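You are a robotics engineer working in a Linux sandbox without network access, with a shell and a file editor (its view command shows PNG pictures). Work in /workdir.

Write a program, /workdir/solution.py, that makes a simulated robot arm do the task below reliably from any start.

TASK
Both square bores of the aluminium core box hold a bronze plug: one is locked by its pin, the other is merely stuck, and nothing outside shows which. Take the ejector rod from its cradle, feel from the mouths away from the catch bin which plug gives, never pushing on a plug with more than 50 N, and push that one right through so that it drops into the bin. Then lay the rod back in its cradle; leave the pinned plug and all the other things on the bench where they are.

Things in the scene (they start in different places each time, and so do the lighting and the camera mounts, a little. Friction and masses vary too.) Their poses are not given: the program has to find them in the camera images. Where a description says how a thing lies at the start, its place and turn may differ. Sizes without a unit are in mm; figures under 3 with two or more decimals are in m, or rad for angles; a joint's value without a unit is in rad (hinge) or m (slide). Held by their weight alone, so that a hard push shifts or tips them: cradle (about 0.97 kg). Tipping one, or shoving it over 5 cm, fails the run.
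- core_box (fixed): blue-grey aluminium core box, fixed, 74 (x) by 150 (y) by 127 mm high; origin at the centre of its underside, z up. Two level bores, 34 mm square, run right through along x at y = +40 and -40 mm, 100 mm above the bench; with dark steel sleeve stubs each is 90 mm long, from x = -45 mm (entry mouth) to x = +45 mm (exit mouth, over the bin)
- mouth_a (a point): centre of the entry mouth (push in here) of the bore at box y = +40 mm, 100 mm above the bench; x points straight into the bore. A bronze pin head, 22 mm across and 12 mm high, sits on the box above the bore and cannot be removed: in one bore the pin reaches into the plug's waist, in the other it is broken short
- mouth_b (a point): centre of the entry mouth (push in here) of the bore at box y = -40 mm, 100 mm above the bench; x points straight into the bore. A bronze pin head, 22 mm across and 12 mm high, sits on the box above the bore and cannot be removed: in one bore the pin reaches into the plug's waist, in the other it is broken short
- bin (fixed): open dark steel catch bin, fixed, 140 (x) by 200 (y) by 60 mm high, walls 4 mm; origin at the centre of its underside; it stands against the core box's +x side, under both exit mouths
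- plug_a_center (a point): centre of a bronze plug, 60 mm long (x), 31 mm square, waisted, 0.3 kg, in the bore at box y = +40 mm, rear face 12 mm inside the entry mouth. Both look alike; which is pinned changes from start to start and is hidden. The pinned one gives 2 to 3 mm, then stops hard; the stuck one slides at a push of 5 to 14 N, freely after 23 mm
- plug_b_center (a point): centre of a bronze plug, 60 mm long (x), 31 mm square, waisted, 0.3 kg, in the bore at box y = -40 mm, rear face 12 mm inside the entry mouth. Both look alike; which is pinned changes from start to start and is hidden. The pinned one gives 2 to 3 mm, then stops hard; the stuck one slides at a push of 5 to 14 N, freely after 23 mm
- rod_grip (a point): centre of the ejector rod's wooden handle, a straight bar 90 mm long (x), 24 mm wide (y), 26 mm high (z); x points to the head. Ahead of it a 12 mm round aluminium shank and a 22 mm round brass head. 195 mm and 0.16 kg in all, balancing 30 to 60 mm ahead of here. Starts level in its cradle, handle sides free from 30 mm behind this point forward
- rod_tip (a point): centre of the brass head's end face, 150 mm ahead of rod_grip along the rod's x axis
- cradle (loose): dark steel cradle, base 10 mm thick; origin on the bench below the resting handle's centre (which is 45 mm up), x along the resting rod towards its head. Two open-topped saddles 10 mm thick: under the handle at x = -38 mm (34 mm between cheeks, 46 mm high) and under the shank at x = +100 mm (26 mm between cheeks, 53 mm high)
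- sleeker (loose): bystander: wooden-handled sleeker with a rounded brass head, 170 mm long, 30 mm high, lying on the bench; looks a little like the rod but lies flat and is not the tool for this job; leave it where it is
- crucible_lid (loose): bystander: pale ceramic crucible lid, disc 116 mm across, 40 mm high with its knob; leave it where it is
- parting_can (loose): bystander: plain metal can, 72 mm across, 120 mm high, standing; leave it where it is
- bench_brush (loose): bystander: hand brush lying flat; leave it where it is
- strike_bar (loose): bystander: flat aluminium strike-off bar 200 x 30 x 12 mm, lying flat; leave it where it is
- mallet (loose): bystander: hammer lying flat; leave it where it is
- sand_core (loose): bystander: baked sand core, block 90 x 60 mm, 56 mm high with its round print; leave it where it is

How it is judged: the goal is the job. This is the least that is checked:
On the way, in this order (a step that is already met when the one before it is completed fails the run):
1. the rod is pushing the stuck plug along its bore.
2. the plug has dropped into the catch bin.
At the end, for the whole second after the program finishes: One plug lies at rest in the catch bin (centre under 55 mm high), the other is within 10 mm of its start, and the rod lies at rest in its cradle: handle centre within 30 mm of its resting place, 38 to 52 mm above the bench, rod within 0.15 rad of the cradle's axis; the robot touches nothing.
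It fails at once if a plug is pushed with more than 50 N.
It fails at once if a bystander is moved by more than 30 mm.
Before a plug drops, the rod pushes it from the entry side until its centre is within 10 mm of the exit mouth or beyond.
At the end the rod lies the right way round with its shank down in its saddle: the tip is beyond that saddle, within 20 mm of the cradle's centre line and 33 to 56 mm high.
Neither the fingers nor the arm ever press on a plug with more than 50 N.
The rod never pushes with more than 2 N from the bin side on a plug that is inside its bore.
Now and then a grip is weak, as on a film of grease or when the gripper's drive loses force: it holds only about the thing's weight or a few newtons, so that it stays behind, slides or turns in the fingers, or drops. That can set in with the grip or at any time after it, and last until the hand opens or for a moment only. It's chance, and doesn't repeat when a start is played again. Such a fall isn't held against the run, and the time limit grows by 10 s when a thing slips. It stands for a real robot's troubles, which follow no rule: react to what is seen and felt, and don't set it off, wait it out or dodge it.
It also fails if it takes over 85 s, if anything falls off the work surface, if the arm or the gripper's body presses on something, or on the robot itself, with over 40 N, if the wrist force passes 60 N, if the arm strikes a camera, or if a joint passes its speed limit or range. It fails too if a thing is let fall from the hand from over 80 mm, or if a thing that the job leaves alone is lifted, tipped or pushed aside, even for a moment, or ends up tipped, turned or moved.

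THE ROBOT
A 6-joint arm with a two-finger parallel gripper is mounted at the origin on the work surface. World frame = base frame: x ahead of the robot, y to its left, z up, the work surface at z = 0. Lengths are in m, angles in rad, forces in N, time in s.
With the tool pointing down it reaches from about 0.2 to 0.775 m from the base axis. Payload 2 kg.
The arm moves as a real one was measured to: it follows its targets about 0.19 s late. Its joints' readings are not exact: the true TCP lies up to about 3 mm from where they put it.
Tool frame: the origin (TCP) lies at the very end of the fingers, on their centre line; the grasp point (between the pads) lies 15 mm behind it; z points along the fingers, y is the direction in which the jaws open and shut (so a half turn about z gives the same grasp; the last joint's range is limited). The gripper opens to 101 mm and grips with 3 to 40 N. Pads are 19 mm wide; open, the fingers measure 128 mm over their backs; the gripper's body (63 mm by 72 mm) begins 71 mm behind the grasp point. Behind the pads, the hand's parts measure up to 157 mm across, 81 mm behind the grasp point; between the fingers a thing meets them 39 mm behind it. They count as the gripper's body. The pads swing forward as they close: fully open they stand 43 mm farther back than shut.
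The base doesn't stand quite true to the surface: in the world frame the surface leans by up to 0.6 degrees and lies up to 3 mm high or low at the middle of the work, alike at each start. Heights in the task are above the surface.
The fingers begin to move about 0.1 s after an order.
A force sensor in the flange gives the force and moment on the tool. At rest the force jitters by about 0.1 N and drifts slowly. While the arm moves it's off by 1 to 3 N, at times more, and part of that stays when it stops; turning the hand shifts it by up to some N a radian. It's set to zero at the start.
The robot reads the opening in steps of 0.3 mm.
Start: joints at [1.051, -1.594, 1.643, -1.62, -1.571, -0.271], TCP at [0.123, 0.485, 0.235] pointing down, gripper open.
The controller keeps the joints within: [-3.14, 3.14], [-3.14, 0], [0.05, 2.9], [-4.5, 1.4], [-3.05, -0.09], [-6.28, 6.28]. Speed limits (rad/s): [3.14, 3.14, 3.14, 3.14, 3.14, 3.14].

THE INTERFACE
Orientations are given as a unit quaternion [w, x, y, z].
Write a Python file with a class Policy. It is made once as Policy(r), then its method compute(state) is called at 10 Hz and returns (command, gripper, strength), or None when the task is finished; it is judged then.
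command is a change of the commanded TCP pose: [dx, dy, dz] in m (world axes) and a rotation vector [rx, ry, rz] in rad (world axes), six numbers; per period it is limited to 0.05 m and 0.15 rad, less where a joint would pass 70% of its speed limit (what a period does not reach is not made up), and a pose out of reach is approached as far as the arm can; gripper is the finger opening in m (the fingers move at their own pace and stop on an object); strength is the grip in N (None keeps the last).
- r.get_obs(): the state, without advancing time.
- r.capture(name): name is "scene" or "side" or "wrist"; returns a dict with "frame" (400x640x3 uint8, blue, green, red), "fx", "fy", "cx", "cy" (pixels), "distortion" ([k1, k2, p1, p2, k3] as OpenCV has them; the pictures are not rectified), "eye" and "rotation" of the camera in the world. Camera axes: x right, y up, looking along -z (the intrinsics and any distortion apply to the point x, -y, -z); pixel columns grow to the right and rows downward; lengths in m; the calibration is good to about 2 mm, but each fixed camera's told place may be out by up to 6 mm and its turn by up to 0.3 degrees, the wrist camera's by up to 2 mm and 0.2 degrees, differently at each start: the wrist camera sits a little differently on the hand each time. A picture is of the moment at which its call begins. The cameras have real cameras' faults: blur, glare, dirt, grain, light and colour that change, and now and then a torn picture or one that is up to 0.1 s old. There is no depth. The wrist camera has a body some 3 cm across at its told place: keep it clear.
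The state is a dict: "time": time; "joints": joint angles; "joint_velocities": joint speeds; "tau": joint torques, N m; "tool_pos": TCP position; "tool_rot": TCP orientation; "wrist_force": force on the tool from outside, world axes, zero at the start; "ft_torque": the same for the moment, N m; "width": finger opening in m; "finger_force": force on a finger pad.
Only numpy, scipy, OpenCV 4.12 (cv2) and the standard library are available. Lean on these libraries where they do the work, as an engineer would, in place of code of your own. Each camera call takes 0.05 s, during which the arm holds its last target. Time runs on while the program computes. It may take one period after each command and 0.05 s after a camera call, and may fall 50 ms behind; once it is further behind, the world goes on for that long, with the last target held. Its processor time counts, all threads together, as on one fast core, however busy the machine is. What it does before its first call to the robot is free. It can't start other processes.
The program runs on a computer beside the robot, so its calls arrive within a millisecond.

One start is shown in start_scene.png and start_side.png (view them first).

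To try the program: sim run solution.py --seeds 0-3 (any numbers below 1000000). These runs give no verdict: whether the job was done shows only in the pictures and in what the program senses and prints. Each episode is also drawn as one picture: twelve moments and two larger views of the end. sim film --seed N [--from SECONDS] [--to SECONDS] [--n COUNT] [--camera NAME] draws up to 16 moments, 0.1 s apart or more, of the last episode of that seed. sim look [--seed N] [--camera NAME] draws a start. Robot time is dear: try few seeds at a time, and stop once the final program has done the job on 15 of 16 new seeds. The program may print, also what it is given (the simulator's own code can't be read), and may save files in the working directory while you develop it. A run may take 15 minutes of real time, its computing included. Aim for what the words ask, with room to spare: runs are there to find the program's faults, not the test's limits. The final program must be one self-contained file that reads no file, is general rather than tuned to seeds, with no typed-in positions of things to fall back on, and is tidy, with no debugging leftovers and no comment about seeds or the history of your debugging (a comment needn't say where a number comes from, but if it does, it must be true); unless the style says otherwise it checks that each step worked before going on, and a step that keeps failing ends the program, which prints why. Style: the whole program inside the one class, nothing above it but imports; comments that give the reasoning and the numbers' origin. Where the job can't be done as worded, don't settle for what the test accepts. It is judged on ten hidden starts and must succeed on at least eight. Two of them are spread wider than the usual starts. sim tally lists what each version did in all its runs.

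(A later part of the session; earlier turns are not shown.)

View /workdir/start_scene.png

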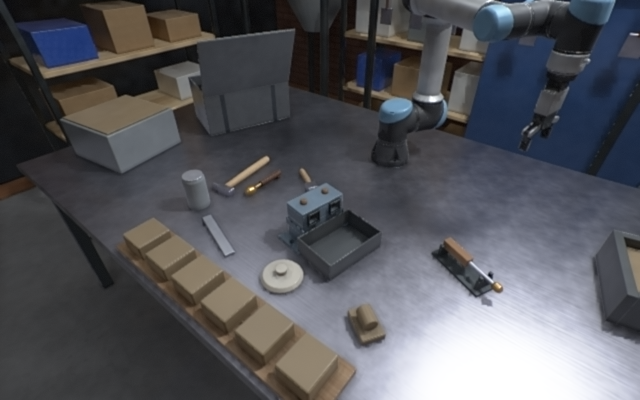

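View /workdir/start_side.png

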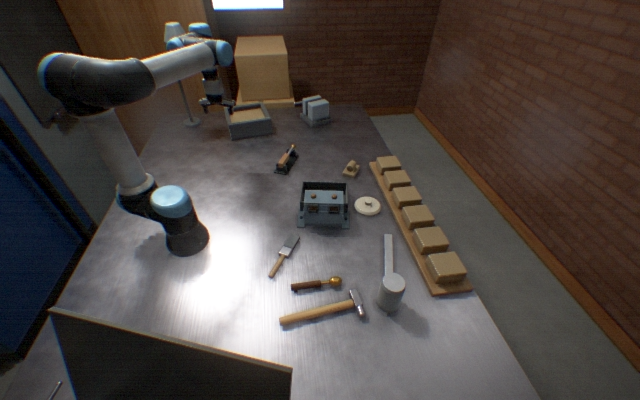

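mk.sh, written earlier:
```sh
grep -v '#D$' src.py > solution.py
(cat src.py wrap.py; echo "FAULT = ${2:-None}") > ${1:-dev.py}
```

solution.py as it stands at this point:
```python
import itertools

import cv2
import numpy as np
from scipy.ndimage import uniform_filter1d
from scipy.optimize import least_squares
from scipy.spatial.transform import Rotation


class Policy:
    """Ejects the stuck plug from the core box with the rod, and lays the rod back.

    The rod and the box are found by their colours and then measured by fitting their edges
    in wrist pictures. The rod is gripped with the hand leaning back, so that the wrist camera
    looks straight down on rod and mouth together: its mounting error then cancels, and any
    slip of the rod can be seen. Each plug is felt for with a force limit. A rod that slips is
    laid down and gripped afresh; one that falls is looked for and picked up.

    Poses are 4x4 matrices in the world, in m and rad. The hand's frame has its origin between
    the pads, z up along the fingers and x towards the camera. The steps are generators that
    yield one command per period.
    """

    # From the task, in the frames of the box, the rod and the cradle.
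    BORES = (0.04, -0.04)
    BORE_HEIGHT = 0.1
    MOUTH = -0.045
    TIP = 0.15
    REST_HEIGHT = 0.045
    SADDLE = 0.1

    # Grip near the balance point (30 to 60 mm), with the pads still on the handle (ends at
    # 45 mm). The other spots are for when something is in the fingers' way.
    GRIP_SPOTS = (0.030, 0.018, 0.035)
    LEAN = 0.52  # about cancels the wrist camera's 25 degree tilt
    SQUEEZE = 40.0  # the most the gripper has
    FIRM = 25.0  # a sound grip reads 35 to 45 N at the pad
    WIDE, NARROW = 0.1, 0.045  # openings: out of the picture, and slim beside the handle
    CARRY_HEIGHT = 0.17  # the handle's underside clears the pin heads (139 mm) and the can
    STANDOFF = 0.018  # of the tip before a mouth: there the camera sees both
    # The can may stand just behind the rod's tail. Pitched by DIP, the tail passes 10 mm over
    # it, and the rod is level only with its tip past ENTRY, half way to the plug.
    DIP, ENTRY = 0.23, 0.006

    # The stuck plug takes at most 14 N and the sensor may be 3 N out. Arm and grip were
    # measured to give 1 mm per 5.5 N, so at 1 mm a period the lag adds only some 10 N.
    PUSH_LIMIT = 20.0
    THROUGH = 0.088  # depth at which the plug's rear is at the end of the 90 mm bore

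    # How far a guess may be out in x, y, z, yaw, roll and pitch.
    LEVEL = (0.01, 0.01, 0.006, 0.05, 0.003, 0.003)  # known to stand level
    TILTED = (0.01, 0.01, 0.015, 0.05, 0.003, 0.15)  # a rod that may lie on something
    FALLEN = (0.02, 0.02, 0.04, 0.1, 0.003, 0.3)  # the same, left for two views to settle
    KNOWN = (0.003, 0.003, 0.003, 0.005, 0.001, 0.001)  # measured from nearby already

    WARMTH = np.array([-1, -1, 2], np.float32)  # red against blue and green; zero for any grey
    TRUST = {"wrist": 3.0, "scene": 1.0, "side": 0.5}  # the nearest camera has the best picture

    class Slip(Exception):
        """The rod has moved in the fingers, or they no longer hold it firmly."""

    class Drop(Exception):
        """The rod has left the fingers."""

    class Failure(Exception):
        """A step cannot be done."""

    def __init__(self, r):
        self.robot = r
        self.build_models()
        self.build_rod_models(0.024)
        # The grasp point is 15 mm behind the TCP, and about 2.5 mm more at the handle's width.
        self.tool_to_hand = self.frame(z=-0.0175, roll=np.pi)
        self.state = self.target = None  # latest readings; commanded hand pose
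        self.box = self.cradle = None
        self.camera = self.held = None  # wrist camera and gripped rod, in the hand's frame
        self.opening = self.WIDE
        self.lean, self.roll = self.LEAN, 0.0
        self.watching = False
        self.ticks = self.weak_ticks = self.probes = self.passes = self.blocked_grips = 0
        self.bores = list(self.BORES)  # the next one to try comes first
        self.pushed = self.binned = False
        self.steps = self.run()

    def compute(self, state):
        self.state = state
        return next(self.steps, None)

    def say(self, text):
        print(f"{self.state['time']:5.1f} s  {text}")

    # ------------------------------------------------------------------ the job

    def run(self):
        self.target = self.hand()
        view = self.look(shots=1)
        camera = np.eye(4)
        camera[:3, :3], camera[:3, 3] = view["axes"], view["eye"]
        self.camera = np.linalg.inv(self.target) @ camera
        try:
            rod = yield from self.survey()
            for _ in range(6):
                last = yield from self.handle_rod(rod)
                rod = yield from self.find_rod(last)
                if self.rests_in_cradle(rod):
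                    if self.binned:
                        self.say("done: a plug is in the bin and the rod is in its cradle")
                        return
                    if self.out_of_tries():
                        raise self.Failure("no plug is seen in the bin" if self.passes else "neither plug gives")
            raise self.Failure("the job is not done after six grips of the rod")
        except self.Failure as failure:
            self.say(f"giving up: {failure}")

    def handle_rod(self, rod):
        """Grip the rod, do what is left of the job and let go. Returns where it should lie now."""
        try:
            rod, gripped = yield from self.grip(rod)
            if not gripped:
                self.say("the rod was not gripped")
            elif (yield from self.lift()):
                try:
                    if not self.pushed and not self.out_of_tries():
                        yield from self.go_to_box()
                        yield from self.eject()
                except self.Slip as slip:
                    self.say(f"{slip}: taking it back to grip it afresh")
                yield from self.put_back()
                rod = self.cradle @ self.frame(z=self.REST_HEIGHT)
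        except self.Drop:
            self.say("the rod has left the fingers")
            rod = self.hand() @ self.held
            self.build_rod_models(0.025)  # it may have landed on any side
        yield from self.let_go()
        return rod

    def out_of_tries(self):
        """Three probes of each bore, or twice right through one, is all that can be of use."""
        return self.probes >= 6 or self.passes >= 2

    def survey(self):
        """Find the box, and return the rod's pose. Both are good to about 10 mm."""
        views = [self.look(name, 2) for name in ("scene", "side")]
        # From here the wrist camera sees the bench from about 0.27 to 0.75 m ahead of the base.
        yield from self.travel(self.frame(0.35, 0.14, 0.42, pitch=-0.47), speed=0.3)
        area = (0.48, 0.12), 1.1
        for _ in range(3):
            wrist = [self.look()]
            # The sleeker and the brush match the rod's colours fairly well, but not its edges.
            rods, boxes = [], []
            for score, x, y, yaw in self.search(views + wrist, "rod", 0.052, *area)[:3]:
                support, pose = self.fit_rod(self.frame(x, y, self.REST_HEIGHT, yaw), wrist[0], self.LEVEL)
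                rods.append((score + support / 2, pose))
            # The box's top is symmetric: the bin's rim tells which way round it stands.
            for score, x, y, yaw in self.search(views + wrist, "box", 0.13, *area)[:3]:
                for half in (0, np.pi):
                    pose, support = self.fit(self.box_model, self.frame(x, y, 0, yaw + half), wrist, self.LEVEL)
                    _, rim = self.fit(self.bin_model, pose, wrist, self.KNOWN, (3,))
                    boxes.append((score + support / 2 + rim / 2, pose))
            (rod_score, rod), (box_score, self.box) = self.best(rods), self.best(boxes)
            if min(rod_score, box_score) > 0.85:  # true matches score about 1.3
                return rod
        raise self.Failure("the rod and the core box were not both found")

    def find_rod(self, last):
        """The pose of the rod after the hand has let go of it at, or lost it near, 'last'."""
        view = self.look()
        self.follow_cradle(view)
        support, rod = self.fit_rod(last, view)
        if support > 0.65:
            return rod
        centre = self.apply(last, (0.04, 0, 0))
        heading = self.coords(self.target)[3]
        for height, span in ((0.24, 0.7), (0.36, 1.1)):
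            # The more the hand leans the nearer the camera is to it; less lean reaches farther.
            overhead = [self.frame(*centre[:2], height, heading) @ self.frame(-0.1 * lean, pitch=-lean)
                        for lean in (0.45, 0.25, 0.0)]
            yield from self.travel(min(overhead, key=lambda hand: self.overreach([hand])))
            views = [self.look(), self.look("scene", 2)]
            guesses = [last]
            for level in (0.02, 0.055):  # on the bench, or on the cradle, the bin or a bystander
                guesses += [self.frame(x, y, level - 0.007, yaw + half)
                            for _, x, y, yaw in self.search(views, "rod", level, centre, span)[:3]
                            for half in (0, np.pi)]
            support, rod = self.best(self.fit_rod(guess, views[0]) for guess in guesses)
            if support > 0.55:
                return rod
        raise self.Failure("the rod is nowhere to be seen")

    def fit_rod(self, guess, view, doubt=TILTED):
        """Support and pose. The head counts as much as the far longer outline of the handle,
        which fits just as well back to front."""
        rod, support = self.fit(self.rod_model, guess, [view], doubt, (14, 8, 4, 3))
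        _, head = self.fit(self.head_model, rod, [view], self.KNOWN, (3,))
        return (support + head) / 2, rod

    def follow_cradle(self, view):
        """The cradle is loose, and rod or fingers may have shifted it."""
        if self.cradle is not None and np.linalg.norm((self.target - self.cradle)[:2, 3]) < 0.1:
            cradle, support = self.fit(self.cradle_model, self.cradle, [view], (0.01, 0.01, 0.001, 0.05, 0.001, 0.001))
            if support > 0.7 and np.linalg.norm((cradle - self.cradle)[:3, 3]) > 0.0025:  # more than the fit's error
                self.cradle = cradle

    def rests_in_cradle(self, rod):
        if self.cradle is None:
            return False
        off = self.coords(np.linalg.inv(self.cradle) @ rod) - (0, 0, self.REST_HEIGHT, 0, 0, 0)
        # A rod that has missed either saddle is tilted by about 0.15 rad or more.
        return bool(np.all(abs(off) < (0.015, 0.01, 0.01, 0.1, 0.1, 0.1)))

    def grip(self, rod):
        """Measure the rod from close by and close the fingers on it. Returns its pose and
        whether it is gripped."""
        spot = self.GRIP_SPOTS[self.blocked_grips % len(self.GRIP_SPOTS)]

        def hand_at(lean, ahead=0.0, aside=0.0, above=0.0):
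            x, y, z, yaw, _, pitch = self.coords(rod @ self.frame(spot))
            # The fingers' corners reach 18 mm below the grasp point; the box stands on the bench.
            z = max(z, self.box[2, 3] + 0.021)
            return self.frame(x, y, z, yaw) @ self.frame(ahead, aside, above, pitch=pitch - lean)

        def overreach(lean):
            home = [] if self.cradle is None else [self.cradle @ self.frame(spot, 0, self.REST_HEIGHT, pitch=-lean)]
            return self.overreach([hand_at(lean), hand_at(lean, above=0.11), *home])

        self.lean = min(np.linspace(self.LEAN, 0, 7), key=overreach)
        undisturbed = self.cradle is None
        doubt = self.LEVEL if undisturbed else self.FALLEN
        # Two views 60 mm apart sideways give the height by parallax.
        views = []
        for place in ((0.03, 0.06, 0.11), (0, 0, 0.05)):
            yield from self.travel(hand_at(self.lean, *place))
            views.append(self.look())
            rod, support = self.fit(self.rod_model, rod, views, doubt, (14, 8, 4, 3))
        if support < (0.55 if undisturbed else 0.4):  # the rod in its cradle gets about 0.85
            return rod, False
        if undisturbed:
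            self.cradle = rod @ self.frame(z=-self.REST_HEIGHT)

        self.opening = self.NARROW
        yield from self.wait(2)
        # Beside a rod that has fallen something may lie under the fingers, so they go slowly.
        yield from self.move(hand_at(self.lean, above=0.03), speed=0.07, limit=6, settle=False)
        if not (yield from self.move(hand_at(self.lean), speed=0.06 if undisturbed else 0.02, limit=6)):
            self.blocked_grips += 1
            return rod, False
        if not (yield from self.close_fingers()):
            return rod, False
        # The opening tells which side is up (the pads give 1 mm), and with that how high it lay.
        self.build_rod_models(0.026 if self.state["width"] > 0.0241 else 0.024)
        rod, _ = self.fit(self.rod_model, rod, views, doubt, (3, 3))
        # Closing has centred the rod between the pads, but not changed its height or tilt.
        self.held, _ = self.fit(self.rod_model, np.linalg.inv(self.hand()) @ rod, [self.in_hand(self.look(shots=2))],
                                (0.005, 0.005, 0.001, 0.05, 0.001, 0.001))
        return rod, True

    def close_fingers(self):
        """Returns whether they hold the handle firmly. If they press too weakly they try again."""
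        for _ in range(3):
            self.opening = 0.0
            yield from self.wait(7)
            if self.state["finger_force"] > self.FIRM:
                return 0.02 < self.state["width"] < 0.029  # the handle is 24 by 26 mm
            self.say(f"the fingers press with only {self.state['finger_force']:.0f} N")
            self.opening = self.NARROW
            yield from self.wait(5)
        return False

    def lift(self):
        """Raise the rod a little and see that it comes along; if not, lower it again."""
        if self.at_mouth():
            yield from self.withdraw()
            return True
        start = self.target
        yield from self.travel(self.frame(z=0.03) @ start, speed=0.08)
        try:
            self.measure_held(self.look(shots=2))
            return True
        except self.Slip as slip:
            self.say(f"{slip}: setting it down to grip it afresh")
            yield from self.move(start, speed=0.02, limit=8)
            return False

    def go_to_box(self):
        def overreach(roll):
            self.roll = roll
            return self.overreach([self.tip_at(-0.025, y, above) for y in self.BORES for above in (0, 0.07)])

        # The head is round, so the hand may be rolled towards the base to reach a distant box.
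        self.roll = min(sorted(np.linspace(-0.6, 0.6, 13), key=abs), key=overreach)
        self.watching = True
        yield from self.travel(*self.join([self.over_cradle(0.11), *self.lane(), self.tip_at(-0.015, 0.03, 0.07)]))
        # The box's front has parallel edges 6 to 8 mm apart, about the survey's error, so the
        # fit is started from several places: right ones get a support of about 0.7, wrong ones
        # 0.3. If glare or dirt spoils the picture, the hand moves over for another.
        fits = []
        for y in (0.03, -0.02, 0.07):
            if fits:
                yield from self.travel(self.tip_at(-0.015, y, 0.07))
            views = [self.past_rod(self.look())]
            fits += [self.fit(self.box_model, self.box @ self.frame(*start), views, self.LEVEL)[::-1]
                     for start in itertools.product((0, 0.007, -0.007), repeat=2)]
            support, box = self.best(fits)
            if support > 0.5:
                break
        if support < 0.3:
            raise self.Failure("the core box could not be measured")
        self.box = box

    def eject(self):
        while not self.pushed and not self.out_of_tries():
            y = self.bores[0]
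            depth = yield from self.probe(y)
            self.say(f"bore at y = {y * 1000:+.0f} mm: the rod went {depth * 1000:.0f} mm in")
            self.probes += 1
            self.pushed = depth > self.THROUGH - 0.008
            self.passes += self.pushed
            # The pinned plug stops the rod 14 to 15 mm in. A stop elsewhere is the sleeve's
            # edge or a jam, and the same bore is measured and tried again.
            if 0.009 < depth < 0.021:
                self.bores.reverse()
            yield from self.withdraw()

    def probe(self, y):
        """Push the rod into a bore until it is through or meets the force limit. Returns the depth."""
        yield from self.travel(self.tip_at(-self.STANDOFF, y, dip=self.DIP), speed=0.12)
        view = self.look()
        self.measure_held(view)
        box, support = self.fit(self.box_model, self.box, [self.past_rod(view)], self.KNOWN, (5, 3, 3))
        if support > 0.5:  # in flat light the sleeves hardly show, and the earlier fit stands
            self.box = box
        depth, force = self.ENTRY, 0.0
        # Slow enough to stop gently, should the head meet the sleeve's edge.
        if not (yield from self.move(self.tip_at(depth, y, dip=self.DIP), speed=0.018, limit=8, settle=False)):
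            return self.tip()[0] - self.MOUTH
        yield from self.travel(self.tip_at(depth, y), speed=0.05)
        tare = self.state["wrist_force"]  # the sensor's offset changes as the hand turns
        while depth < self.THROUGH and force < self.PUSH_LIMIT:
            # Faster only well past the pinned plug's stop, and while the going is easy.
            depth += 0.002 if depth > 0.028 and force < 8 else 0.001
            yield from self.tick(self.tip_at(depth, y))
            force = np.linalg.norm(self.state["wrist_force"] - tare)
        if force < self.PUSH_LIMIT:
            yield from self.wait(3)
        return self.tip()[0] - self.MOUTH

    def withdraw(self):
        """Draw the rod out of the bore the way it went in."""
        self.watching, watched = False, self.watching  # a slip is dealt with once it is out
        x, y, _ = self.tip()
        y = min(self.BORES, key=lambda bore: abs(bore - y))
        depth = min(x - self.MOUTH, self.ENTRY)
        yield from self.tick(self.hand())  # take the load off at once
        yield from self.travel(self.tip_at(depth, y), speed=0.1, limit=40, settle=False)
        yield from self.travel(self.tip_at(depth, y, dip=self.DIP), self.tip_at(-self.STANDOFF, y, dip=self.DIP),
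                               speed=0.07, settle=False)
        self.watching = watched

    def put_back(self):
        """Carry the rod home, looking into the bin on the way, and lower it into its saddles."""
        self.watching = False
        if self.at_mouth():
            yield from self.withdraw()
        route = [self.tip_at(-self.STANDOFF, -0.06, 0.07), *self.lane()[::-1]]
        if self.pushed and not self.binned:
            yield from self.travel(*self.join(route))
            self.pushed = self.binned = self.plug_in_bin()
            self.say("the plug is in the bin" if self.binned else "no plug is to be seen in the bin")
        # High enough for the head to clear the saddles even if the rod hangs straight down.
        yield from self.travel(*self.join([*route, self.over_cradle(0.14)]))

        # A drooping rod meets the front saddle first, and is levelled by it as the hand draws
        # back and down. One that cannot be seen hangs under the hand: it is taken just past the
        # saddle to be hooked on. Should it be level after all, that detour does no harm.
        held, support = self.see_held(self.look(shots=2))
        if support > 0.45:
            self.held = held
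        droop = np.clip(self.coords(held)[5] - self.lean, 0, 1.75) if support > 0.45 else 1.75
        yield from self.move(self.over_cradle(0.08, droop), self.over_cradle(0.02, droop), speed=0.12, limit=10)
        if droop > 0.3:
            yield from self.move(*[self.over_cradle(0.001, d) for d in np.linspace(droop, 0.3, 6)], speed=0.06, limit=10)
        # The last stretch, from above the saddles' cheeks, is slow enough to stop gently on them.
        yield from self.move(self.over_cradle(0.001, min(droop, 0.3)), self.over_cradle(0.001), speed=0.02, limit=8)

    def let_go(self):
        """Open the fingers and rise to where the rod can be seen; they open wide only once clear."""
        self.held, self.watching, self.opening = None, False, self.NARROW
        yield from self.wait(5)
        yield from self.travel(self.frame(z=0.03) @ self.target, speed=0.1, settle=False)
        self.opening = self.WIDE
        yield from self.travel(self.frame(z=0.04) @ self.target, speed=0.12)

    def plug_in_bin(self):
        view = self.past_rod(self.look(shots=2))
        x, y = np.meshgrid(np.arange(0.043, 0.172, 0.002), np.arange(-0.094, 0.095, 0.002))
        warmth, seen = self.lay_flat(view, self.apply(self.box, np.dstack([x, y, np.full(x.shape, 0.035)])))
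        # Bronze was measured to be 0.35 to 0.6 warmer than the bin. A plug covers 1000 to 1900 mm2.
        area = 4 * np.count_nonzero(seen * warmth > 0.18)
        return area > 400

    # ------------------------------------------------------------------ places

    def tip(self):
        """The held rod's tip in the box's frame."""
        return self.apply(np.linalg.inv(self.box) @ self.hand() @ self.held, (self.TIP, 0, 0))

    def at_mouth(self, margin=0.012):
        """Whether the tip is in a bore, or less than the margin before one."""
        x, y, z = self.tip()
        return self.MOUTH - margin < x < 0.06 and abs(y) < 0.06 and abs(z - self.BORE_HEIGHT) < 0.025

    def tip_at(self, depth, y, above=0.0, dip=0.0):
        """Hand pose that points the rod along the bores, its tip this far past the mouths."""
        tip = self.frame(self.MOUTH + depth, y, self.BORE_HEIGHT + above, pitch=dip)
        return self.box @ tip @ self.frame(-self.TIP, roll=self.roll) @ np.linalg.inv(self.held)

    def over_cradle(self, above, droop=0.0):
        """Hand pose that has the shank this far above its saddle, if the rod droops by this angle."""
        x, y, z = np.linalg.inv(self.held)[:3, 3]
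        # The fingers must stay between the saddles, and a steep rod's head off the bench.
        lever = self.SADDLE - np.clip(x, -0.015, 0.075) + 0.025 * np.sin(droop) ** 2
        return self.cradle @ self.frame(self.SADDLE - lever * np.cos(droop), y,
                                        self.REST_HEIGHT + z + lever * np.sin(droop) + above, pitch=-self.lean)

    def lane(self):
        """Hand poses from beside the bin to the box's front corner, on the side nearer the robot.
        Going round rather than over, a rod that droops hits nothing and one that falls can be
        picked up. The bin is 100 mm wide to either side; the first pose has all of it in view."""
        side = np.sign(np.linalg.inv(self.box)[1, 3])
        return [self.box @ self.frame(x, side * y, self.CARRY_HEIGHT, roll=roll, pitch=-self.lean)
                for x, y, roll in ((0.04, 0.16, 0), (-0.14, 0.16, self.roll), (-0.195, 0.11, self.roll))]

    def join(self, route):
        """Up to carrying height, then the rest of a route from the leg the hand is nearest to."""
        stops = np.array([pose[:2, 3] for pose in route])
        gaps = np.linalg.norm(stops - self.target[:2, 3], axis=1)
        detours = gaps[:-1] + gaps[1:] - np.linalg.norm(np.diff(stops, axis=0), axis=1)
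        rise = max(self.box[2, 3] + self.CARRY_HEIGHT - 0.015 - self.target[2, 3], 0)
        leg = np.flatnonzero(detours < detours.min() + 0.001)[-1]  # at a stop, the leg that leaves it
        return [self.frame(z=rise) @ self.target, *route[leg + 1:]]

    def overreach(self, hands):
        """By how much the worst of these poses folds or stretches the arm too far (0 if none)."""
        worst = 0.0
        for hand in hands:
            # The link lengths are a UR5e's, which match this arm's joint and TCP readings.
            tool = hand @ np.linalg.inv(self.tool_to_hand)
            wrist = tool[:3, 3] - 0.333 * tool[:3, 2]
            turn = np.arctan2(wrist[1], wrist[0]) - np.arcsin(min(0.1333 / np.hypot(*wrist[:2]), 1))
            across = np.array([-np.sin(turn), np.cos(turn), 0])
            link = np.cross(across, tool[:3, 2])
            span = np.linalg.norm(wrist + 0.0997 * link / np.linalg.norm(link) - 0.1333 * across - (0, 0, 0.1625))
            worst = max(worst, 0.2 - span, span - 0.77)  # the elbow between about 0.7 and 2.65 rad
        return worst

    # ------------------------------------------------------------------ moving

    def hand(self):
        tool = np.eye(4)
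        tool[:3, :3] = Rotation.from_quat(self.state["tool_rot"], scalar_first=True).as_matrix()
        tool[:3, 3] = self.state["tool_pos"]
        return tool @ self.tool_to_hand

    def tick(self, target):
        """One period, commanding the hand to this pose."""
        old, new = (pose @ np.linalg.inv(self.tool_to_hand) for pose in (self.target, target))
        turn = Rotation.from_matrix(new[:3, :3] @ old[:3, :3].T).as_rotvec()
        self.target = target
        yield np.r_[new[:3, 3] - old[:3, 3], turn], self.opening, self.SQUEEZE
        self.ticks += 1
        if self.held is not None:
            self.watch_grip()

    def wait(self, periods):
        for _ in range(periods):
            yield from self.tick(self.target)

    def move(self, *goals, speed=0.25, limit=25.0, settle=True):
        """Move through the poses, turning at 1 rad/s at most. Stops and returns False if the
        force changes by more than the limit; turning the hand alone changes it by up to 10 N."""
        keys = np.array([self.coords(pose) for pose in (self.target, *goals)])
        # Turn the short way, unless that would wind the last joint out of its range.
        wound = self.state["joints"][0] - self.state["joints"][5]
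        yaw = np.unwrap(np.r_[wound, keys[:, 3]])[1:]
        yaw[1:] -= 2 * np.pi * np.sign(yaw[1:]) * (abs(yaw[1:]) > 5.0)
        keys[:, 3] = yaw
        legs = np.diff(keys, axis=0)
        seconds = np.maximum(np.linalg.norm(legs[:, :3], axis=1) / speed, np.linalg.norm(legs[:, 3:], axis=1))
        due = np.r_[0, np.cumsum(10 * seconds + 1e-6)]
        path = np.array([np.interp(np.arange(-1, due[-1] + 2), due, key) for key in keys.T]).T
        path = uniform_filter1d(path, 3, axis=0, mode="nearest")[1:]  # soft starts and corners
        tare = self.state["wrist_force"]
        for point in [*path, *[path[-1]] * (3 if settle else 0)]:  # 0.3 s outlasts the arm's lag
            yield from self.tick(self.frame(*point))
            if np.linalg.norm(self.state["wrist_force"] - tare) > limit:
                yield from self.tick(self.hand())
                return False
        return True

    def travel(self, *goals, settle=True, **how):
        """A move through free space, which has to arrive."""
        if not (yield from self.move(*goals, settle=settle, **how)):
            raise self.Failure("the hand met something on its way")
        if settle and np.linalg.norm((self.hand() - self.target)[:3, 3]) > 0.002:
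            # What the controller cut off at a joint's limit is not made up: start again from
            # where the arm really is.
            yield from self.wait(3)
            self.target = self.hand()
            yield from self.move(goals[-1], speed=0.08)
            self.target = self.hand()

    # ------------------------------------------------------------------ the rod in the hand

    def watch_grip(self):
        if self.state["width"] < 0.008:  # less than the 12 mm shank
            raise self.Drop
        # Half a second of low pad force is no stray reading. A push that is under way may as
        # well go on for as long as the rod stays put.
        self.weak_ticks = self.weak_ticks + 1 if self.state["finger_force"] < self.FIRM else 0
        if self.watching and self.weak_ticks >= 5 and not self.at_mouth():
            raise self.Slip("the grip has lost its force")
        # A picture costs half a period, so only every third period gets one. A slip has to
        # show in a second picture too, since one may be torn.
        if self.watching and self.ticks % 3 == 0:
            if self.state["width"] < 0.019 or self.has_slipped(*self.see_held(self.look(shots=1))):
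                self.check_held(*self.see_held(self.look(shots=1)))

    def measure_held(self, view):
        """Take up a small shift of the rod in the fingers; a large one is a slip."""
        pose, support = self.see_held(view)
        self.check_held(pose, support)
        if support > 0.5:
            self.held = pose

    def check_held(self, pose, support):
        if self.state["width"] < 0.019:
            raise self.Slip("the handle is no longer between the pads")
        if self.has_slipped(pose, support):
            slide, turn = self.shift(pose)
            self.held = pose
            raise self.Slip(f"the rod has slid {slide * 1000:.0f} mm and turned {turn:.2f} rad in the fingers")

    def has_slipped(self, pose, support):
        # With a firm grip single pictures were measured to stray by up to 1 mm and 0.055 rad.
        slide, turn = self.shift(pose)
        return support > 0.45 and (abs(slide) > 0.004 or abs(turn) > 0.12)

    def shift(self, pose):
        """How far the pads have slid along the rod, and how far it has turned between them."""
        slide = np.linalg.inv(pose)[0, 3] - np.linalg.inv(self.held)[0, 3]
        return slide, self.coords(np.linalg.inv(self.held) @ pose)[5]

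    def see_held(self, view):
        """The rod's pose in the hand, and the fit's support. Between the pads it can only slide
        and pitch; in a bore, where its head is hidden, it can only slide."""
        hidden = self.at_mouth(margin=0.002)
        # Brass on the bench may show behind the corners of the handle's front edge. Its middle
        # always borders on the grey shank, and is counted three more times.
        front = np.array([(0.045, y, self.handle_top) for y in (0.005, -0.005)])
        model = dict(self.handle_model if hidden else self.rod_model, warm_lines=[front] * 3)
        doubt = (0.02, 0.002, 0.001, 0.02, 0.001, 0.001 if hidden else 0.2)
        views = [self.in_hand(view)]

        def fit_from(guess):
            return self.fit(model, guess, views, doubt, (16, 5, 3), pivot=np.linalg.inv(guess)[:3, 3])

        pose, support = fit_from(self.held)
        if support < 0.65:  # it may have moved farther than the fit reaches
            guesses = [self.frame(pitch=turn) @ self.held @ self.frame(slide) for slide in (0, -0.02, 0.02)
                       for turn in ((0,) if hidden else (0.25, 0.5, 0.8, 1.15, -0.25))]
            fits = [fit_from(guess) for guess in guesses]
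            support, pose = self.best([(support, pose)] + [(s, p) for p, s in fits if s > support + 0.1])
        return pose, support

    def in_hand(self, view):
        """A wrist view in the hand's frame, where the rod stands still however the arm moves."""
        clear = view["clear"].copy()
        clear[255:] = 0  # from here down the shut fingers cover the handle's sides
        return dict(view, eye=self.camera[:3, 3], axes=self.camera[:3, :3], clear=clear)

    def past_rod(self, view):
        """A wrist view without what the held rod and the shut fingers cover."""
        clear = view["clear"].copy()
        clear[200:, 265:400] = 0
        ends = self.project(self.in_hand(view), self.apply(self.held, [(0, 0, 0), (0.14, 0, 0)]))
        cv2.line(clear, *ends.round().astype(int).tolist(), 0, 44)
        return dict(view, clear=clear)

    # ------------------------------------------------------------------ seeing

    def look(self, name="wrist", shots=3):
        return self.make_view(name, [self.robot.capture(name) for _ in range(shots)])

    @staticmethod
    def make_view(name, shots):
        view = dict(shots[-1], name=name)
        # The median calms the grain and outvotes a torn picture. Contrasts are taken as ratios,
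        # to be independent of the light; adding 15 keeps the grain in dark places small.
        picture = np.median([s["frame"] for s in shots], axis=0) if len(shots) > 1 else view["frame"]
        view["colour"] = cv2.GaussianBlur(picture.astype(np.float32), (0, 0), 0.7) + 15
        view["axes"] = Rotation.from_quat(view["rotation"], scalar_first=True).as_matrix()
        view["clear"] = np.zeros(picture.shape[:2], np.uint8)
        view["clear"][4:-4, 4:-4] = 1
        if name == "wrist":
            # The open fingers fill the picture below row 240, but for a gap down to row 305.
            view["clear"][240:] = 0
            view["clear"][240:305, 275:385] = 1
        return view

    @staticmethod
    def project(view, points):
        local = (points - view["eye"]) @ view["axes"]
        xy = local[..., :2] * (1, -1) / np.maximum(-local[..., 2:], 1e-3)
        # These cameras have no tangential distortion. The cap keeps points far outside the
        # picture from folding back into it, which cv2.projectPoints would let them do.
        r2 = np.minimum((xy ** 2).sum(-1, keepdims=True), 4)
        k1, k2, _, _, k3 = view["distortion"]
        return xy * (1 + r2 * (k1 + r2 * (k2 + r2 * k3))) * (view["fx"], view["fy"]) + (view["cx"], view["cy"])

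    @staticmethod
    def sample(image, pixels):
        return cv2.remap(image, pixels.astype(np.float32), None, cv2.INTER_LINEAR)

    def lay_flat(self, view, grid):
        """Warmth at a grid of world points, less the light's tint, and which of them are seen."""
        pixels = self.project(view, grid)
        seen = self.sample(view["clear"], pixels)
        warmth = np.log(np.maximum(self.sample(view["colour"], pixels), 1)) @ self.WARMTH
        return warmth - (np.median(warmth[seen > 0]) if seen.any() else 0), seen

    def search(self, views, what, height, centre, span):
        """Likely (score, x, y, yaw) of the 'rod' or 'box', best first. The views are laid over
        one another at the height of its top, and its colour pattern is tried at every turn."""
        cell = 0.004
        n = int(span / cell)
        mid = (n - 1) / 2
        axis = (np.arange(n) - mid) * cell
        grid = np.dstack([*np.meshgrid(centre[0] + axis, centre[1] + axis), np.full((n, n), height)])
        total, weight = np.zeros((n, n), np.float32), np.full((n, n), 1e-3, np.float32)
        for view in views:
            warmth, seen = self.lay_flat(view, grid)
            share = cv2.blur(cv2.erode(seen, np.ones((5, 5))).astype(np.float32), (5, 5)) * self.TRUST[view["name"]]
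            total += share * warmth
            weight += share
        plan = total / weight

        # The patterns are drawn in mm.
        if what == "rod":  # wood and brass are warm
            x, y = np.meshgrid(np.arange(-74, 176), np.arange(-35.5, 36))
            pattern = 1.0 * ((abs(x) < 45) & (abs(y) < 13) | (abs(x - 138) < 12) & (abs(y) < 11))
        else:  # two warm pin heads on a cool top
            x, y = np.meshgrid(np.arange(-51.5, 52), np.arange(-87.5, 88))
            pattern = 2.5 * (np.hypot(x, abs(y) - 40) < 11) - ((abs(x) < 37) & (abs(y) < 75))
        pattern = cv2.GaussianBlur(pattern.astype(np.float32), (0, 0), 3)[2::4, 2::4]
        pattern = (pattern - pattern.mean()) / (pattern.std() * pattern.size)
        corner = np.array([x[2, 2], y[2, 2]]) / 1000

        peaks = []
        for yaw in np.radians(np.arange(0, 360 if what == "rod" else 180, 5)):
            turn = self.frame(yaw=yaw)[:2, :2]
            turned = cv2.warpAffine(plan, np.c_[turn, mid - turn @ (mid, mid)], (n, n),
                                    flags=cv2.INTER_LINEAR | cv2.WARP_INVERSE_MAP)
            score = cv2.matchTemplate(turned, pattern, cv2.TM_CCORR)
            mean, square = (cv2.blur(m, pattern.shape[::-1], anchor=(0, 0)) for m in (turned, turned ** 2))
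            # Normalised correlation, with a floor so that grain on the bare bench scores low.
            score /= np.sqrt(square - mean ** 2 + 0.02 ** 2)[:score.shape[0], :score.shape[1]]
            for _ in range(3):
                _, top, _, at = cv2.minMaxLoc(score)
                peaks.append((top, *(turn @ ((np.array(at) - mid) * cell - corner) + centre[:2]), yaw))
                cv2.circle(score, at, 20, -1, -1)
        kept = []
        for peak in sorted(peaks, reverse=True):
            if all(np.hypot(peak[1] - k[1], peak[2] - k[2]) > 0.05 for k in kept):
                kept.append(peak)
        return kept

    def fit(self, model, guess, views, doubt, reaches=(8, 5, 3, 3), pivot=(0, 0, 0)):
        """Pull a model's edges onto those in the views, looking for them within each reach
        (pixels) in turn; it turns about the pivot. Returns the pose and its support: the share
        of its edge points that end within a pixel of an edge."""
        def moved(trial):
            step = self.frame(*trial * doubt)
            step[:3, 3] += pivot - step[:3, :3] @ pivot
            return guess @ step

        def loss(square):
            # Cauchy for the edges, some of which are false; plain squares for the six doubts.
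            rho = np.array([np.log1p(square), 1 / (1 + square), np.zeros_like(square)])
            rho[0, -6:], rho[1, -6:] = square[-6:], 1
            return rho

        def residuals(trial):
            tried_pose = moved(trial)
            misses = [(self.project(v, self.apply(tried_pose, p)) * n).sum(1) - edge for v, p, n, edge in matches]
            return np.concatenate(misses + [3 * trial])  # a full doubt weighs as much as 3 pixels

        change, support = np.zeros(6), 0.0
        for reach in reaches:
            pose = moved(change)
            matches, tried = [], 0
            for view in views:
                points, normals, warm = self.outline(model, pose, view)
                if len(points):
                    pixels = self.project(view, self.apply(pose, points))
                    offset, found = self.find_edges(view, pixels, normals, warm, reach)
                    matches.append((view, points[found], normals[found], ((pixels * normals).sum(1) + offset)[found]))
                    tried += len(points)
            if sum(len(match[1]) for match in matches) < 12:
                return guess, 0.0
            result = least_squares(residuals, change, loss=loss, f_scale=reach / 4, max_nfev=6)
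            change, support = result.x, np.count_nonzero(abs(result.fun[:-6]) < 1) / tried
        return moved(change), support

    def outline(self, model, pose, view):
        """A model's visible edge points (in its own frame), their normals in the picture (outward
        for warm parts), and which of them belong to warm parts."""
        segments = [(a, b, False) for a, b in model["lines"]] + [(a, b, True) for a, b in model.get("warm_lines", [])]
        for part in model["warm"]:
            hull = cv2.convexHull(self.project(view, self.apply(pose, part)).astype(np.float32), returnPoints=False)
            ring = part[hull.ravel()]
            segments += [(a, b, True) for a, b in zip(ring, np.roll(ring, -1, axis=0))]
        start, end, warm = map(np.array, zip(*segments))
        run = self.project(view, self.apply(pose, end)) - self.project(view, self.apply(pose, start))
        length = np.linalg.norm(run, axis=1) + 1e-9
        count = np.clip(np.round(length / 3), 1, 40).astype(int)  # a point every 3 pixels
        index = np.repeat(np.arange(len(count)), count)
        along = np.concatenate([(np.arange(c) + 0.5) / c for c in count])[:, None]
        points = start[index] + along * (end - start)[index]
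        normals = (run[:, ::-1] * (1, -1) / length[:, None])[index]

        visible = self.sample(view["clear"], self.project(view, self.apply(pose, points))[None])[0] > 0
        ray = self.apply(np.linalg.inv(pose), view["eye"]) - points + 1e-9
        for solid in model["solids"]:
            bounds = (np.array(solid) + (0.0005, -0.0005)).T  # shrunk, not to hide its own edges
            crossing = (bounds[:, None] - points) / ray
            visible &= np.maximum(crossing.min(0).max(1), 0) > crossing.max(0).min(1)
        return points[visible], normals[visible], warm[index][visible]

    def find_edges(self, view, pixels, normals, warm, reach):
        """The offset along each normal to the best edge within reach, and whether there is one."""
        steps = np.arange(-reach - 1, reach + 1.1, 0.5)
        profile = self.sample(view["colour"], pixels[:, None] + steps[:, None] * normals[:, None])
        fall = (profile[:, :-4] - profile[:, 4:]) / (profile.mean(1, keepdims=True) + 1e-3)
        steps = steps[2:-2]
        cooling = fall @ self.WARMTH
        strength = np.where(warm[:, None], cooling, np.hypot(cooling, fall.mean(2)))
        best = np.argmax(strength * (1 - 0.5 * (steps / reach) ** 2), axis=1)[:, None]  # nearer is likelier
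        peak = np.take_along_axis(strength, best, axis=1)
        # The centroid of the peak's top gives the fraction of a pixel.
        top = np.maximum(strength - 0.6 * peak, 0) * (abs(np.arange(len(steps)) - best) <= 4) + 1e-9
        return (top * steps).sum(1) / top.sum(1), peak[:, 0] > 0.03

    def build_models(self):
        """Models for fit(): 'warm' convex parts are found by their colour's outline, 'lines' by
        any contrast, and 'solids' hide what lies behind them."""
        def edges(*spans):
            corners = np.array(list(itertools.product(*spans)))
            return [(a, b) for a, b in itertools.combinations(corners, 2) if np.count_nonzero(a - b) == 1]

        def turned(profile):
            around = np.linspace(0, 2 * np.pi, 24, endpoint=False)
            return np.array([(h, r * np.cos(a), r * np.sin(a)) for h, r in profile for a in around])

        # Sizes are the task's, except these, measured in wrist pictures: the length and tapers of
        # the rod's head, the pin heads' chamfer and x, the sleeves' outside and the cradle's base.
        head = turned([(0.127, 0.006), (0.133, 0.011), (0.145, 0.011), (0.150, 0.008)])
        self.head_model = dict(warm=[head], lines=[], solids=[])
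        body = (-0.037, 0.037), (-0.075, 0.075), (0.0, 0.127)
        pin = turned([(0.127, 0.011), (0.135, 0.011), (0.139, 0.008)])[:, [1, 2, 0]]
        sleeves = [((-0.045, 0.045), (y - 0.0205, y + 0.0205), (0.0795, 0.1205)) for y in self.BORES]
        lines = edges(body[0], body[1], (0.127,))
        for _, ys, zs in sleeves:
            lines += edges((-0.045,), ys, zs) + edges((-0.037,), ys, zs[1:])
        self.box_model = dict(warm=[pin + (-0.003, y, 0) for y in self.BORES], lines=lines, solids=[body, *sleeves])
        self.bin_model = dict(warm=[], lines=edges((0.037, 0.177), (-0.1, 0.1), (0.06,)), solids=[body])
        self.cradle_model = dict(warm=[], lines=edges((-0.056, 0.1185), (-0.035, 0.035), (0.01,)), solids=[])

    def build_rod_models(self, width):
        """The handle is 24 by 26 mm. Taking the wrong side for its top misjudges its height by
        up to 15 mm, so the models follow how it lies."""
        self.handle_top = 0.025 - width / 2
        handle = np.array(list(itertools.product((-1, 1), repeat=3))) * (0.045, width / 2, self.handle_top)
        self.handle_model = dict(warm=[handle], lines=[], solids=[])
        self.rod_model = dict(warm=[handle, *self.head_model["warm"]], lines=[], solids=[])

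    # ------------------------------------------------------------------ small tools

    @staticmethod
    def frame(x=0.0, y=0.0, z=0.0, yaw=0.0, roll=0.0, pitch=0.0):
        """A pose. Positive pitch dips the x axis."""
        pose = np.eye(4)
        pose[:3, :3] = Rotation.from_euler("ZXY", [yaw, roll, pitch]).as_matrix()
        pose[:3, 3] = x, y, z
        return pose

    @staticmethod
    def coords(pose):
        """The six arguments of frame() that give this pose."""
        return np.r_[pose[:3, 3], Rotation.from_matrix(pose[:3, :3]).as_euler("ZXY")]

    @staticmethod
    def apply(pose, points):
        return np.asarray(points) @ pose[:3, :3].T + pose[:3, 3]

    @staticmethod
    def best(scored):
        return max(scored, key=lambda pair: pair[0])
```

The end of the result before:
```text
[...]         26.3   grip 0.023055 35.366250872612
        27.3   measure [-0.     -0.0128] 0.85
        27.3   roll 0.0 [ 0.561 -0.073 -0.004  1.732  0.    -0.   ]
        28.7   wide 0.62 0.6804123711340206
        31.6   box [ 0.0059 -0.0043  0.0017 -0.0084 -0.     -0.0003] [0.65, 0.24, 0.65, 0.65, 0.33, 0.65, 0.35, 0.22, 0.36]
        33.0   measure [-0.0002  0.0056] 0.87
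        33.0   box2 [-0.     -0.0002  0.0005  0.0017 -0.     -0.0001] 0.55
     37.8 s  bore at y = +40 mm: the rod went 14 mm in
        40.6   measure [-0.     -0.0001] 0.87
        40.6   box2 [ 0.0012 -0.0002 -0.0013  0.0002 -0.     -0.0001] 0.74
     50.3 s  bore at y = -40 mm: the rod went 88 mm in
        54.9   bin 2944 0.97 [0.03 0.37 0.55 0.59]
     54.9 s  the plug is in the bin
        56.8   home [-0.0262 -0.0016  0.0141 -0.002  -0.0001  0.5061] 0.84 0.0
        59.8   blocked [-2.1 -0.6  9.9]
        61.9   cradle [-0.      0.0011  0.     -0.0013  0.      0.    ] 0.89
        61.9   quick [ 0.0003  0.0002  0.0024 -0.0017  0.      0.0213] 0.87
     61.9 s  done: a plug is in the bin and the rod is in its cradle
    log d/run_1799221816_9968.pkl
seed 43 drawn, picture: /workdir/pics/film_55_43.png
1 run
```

```bash
cd /workdir; python3 - <<'E'
s=open('src.py').read()
def rep(a,b):
    global s
    assert s.count(a)==1,a
    s=s.replace(a,b)
rep('''One that cannot be seen hangs under the hand: it is taken just past the
        # saddle to be hooked on. Should it be level after all, that detour does no harm.''','''One that hangs steeply, or out of sight under the hand, is taken just
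        # past the saddle to be hooked on. Should it be level after all, the detour does no harm.''')
rep('''        droop = np.clip(self.coords(held)[5] - self.lean, 0, 1.75) if support > 0.45 else 1.75
''','''        droop = max(self.coords(held)[5] - self.lean, 0)
        if droop > 1.0 or support <= 0.45:
            droop = 1.85
''')
rep("< 0.029  # the handle is 24 by 26 mm","< 0.036  # the handle is 24 by 26 mm, 35 over its corners")
open('src.py','w').write(s)
E
sh mk.sh; sh mk.sh f2.py "('weak','s.watching and y>.13 and x<.15')"; sed -i 's/GRIP_SPOTS = (0.030, 0.018, 0.035)/GRIP_SPOTS = (0.030, -0.01, 0.035)/; s/self.blocked_grips % len(self.GRIP_SPOTS)/1 if self.cradle is None else 0/' f2.py
sim run f2.py --seeds 41 | grep -v -e trace -e refit -e held0; sim film --seed 41 --from 15.5 --to 23 --n 16 --camera side
```

```text
seed 41: ran (65.28 s, 4.78 s of it while the program computed)
  peaks (forces smoothed over 0.04 s; joint_speed as a share of its limit): {'wrist_N': 9.2, 'joint_speed': 0.62}
  printed:
         2.2   survey [1.18 0.76 0.7 ] [1.68 1.08 0.66 0.79 0.5  0.5 ]
         6.1   rod [ 0.4626  0.3887  0.0432  0.5756 -0.0001  0.0003] 0.85 lean 0.52
         8.8   grip 0.02332 35.58757245540619
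         9.8   measure [0.     0.0087] 0.9
         9.8   roll 0.0 [ 0.466  0.053 -0.002  1.722  0.     0.   ]
       INJECT weak 12.4
        12.9   wide 0.25 0.8488372093023255
        12.9   wide 0.24 0.9213483146067416
     12.9 s  the rod has slid -6 mm and turned 1.06 rad in the fingers: taking it back to grip it afresh
        16.0   wide 0.16 1.0
        16.0   home [-0.025  -0.0019 -0.0036 -0.0005  0.002   2.6091] 1.0 1.85
        19.3   blocked [ 1.8  0.6 10.4]
        19.5   blocked [-1.6 -1.  -8.6]
        21.6   quick [-0.008   0.0014  0.0015  0.0054 -0.     -0.0339] 0.28
        22.8   find [ 0.667  0.485  0.008 -2.778 -0.    -0.17 ] [0.15, 0.91, 0.44, 0.07, 0.22, 0.15, 0.19, 0.83, 0.42, 0.1, 0.15, 0.11, 0.26]
        28.2   rod [ 0.6585  0.4869  0.019  -2.7747  0.0008 -0.226 ] 0.71 lean 0.0
        31.9   grip 0.025175 35.5771404504776
        33.0   wide 0.63 0.6638655462184874
        33.0   measure [-0.0007  0.1116] 0.63
        33.0   roll 0.0 [ 0.466  0.053 -0.002  1.722  0.     0.   ]
        33.8   wide 0.6 0.7355371900826446
        34.4   wide 0.6 0.6302521008403361
        34.9   wide 0.64 0.6218487394957983
        36.1   wide 0.64 0.6554621848739496
        36.8   wide 0.62 0.6974789915966386
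        37.4   wide 0.64 0.6302521008403361
        37.9   wide 0.62 0.6859504132231405
        38.4   wide 0.65 0.6859504132231405
        38.8   wide 0.61 0.6528925619834711
        39.3   wide 0.63 0.65
        39.8   wide 0.63 0.6554621848739496
        40.1   box [ 0.0051 -0.0041 -0.0011 -0.0012  0.0001 -0.0004] [0.56, 0.29, 0.43, 0.59, 0.29, 0.58, 0.46, 0.39, 0.37]
        40.6   wide 0.64 0.6722689075630253
        41.0   wide 0.65 0.6386554621848739
        41.7   measure [ 0.0004 -0.0544] 0.7
        41.7   box2 [-0. -0.  0. -0.  0. -0.] 0.0
        42.7   wide 0.63 0.7264957264957265
        44.5   wide 0.63 0.6349206349206349
        47.3   wide 0.6 0.6031746031746031
        48.0   wide 0.63 0.6349206349206349
        48.4   wide 0.62 0.6190476190476191
        49.2   wide 0.62 0.6190476190476191
     51.6 s  bore at y = +40 mm: the rod went 88 mm in
        55.9   bin 2136 1.0 [0.02 0.11 0.31 0.51]
     55.9 s  the plug is in the bin
        58.1   wide 0.61 0.6611570247933884
        58.1   home [-0.0271 -0.0019  0.0024 -0.0009  0.0009  0.1043] 0.61 0.10429892911775401
        61.7   blocked [-0.8 -0.8  8.1]
        63.8   cradle [ 0.0003  0.0006  0.0002 -0.004   0.      0.    ] 0.76
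        63.8   quick [-0.0026 -0.0005 -0.0015  0.0073 -0.     -0.0383] 0.86
     63.8 s  done: a plug is in the bin and the rod is in its cradle
    log d/run_1799222065_21611.pkl
seed 41 drawn, picture: /workdir/pics/film_57_41.png
1 run
picture: /workdir/pics/part_4_41.png
```

View /workdir/pics/part_4_41.png

View /workdir/pics/film_57_41.png

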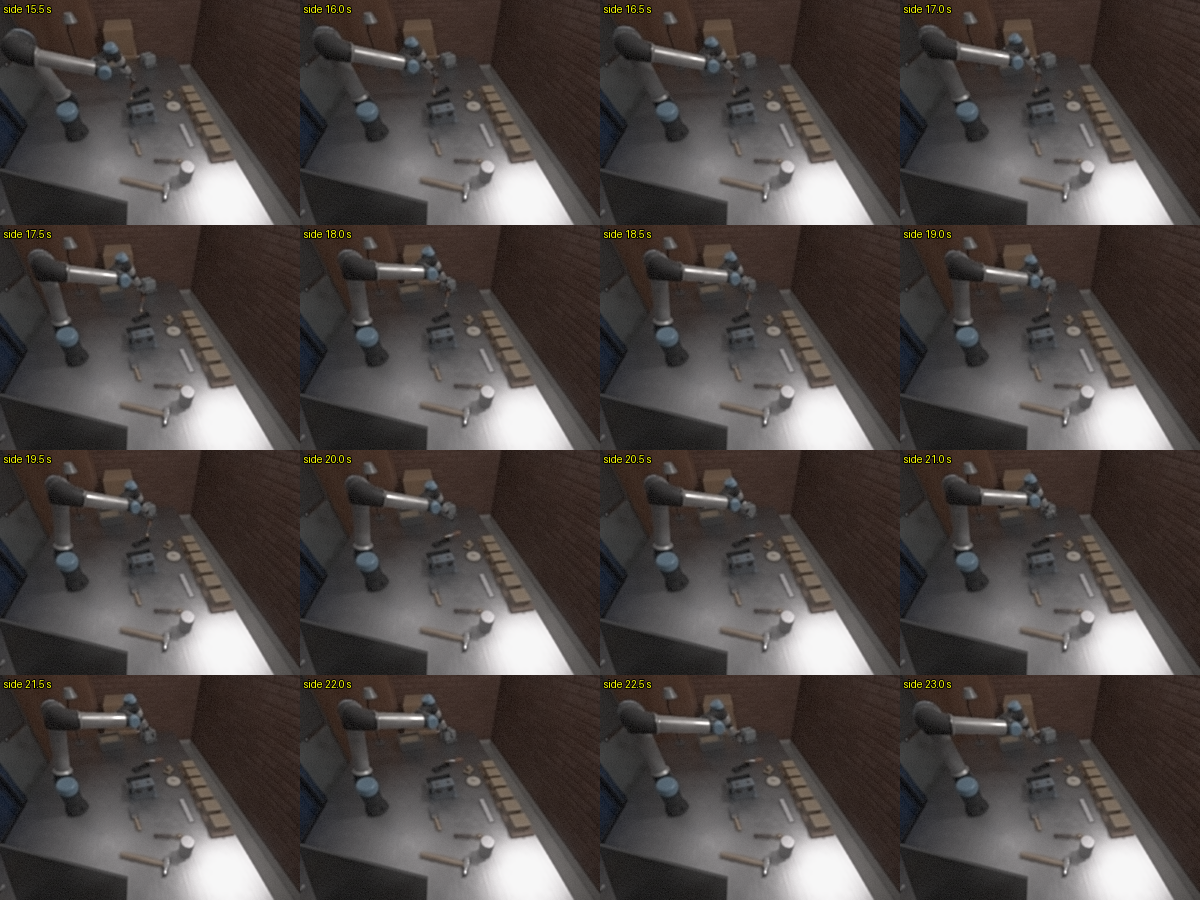

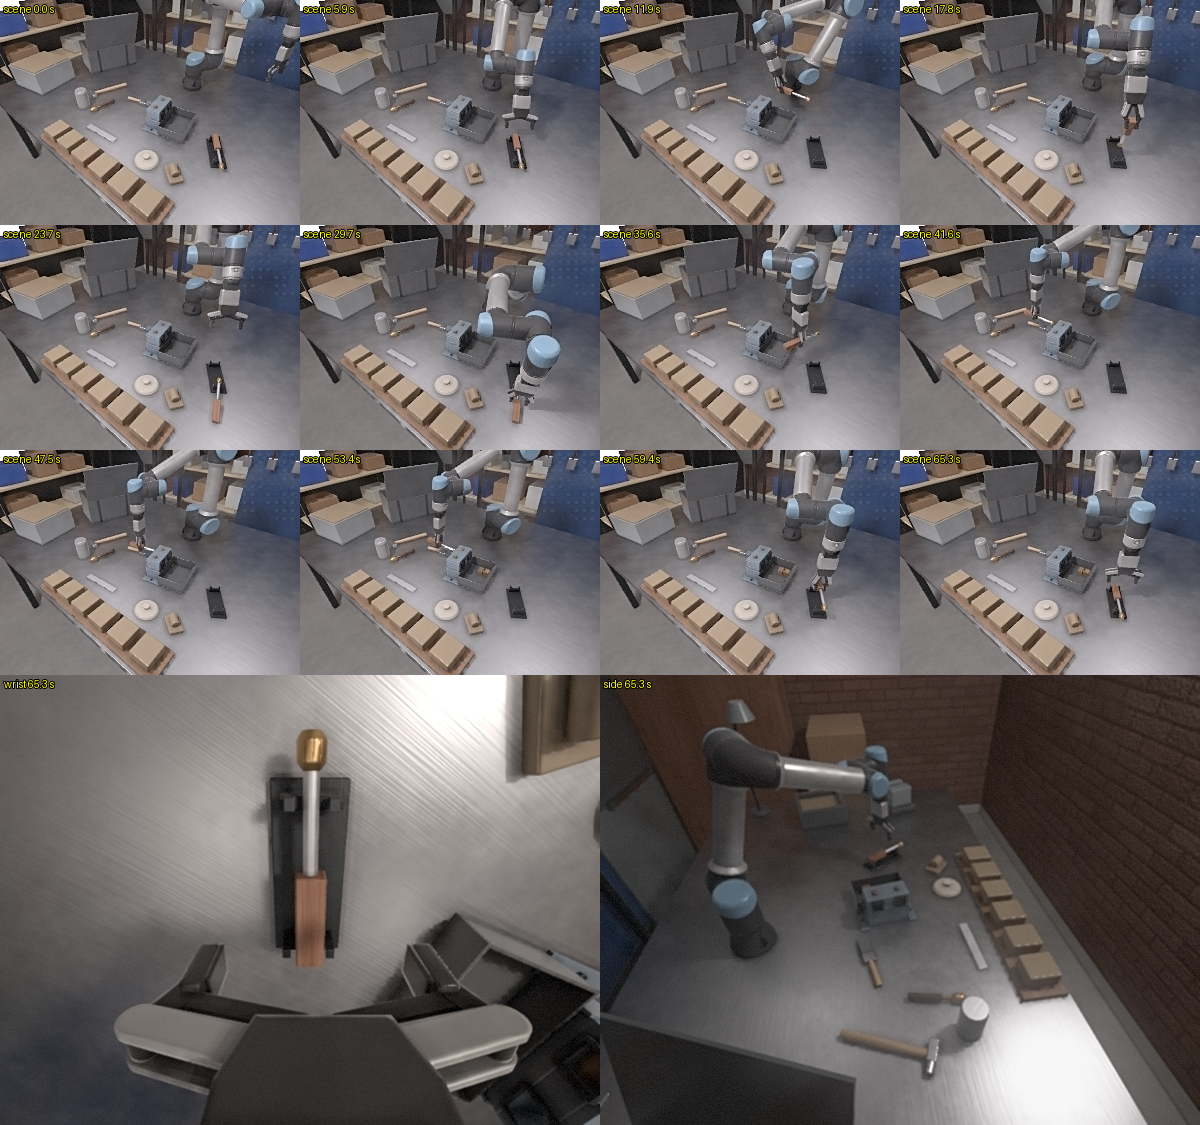

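```bash
cd /workdir; python3 - <<'E'
s=open('src.py').read()
def rep(a,b):
    global s
    assert s.count(a)==1,a
    s=s.replace(a,b)
rep('''        if droop > 1.0 or support <= 0.45:
            droop = 1.85
''','''        beyond = np.eye(4)
        if droop > 1.0 or support <= 0.45:
            # Friction can hold it past the vertical, with its head some 50 mm behind the hand.
            droop, beyond = np.pi / 2, self.frame(*0.075 * self.cradle[:3, 0])
''')
rep("yield from self.move(self.over_cradle(0.08, droop), self.over_cradle(0.02, droop), speed=0.12, limit=10)",
"approach = [beyond @ self.over_cradle(above, droop) for above in (0.08, 0.02 * np.cos(droop))]\n        yield from self.move(*approach, speed=0.12, limit=10)")
rep('''                yield from self.tick(self.hand())
                return False''','''                yield from self.tick(self.hand())
                yield from self.wait(2)  # for the load to ease, or the next move would start from it
                return False''')
rep("is taken just\n        # past the saddle","is taken\n        # past the saddle")
open('src.py','w').write(s)
E
sh mk.sh; sh mk.sh f2.py "('weak','s.watching and y>.13 and x<.15')"; sed -i 's/GRIP_SPOTS = (0.030, 0.018, 0.035)/GRIP_SPOTS = (0.030, -0.01, 0.035)/; s/self.blocked_grips % len(self.GRIP_SPOTS)/1 if self.cradle is None else 0/' f2.py
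sim run f2.py --seeds 41 | grep -v -e trace -e refit -e held0
```

```text
seed 41: ran (63.63 s, 2.08 s of it while the program computed)
  peaks (forces smoothed over 0.04 s; joint_speed as a share of its limit): {'wrist_N': 11.71, 'joint_speed': 0.59}
  printed:
         2.2   survey [1.18 0.76 0.7 ] [1.68 1.08 0.66 0.79 0.5  0.5 ]
         5.8   rod [ 0.4625  0.3887  0.0432  0.5754 -0.0001  0.0004] 0.86 lean 0.52
         8.5   grip 0.02332 35.59238255023956
         9.5   measure [0.     0.0085] 0.9
         9.5   roll 0.0 [ 0.466  0.053 -0.002  1.722  0.     0.   ]
       INJECT weak 12.1
        12.6   wide 0.13 0.8255813953488372
        12.6   wide 0.1 0.7011494252873564
     12.6 s  the rod has slid 13 mm and turned 1.15 rad in the fingers: taking it back to grip it afresh
        16.0   wide 0.2 0.6585365853658537
        16.0   home [-0.0093 -0.0021  0.0429  0.0009  0.0046  1.2934] 0.66 0.7733615115503132
        22.5   cradle [-0.0002  0.0015  0.0002 -0.0041 -0.     -0.    ] 0.78
        22.5   quick [ 0.0006 -0.0001 -0.0065 -0.007   0.      0.0233] 0.26
        23.8   find [ 0.477  0.398  0.028 -2.573  0.    -0.12 ] [0.25, 1.0, 0.3, 0.0, 0.1, 0.13, 0.4, 0.96, 0.28, 0.0, 0.03, 0.08, 0.12]
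        29.5   rod [ 0.4757  0.3997  0.0324 -2.5777  0.0009 -0.1264] 0.85 lean 0.52
        33.2   grip 0.023055 35.26642978191376
        34.2   measure [ 0.     -0.0003] 0.78
        34.2   roll 0.0 [ 0.466  0.053 -0.002  1.722  0.     0.   ]
        39.2   box [ 0.0044 -0.0041  0.0007 -0.0034 -0.0001 -0.0002] [0.72, 0.33, 0.73, 0.72, 0.37, 0.72, 0.33, 0.25, 0.33]
        40.6   measure [ 0.     -0.0051] 0.85
        40.6   box2 [ 0.0001  0.0002  0.0012  0.0025 -0.      0.    ] 0.74
     50.4 s  bore at y = +40 mm: the rod went 88 mm in
        54.6   bin 2312 0.97 [0.03 0.16 0.5  0.59]
     54.6 s  the plug is in the bin
        56.8   home [-0.0251 -0.002   0.014   0.0012  0.0017  0.5244] 0.76 0.004377918093370403
        59.7   blocked [-2.4 -1.1 12.2]
        62.0   cradle [-0.0002  0.0014  0.0001 -0.0024  0.     -0.    ] 0.96
        62.0   quick [0.0002 0.0004 0.0035 0.0005 0.     0.0292] 0.85
     62.0 s  done: a plug is in the bin and the rod is in its cradle
    log d/run_1799222247_28078.pkl
seed 41 drawn, picture: /workdir/pics/film_58_41.png
1 run
```

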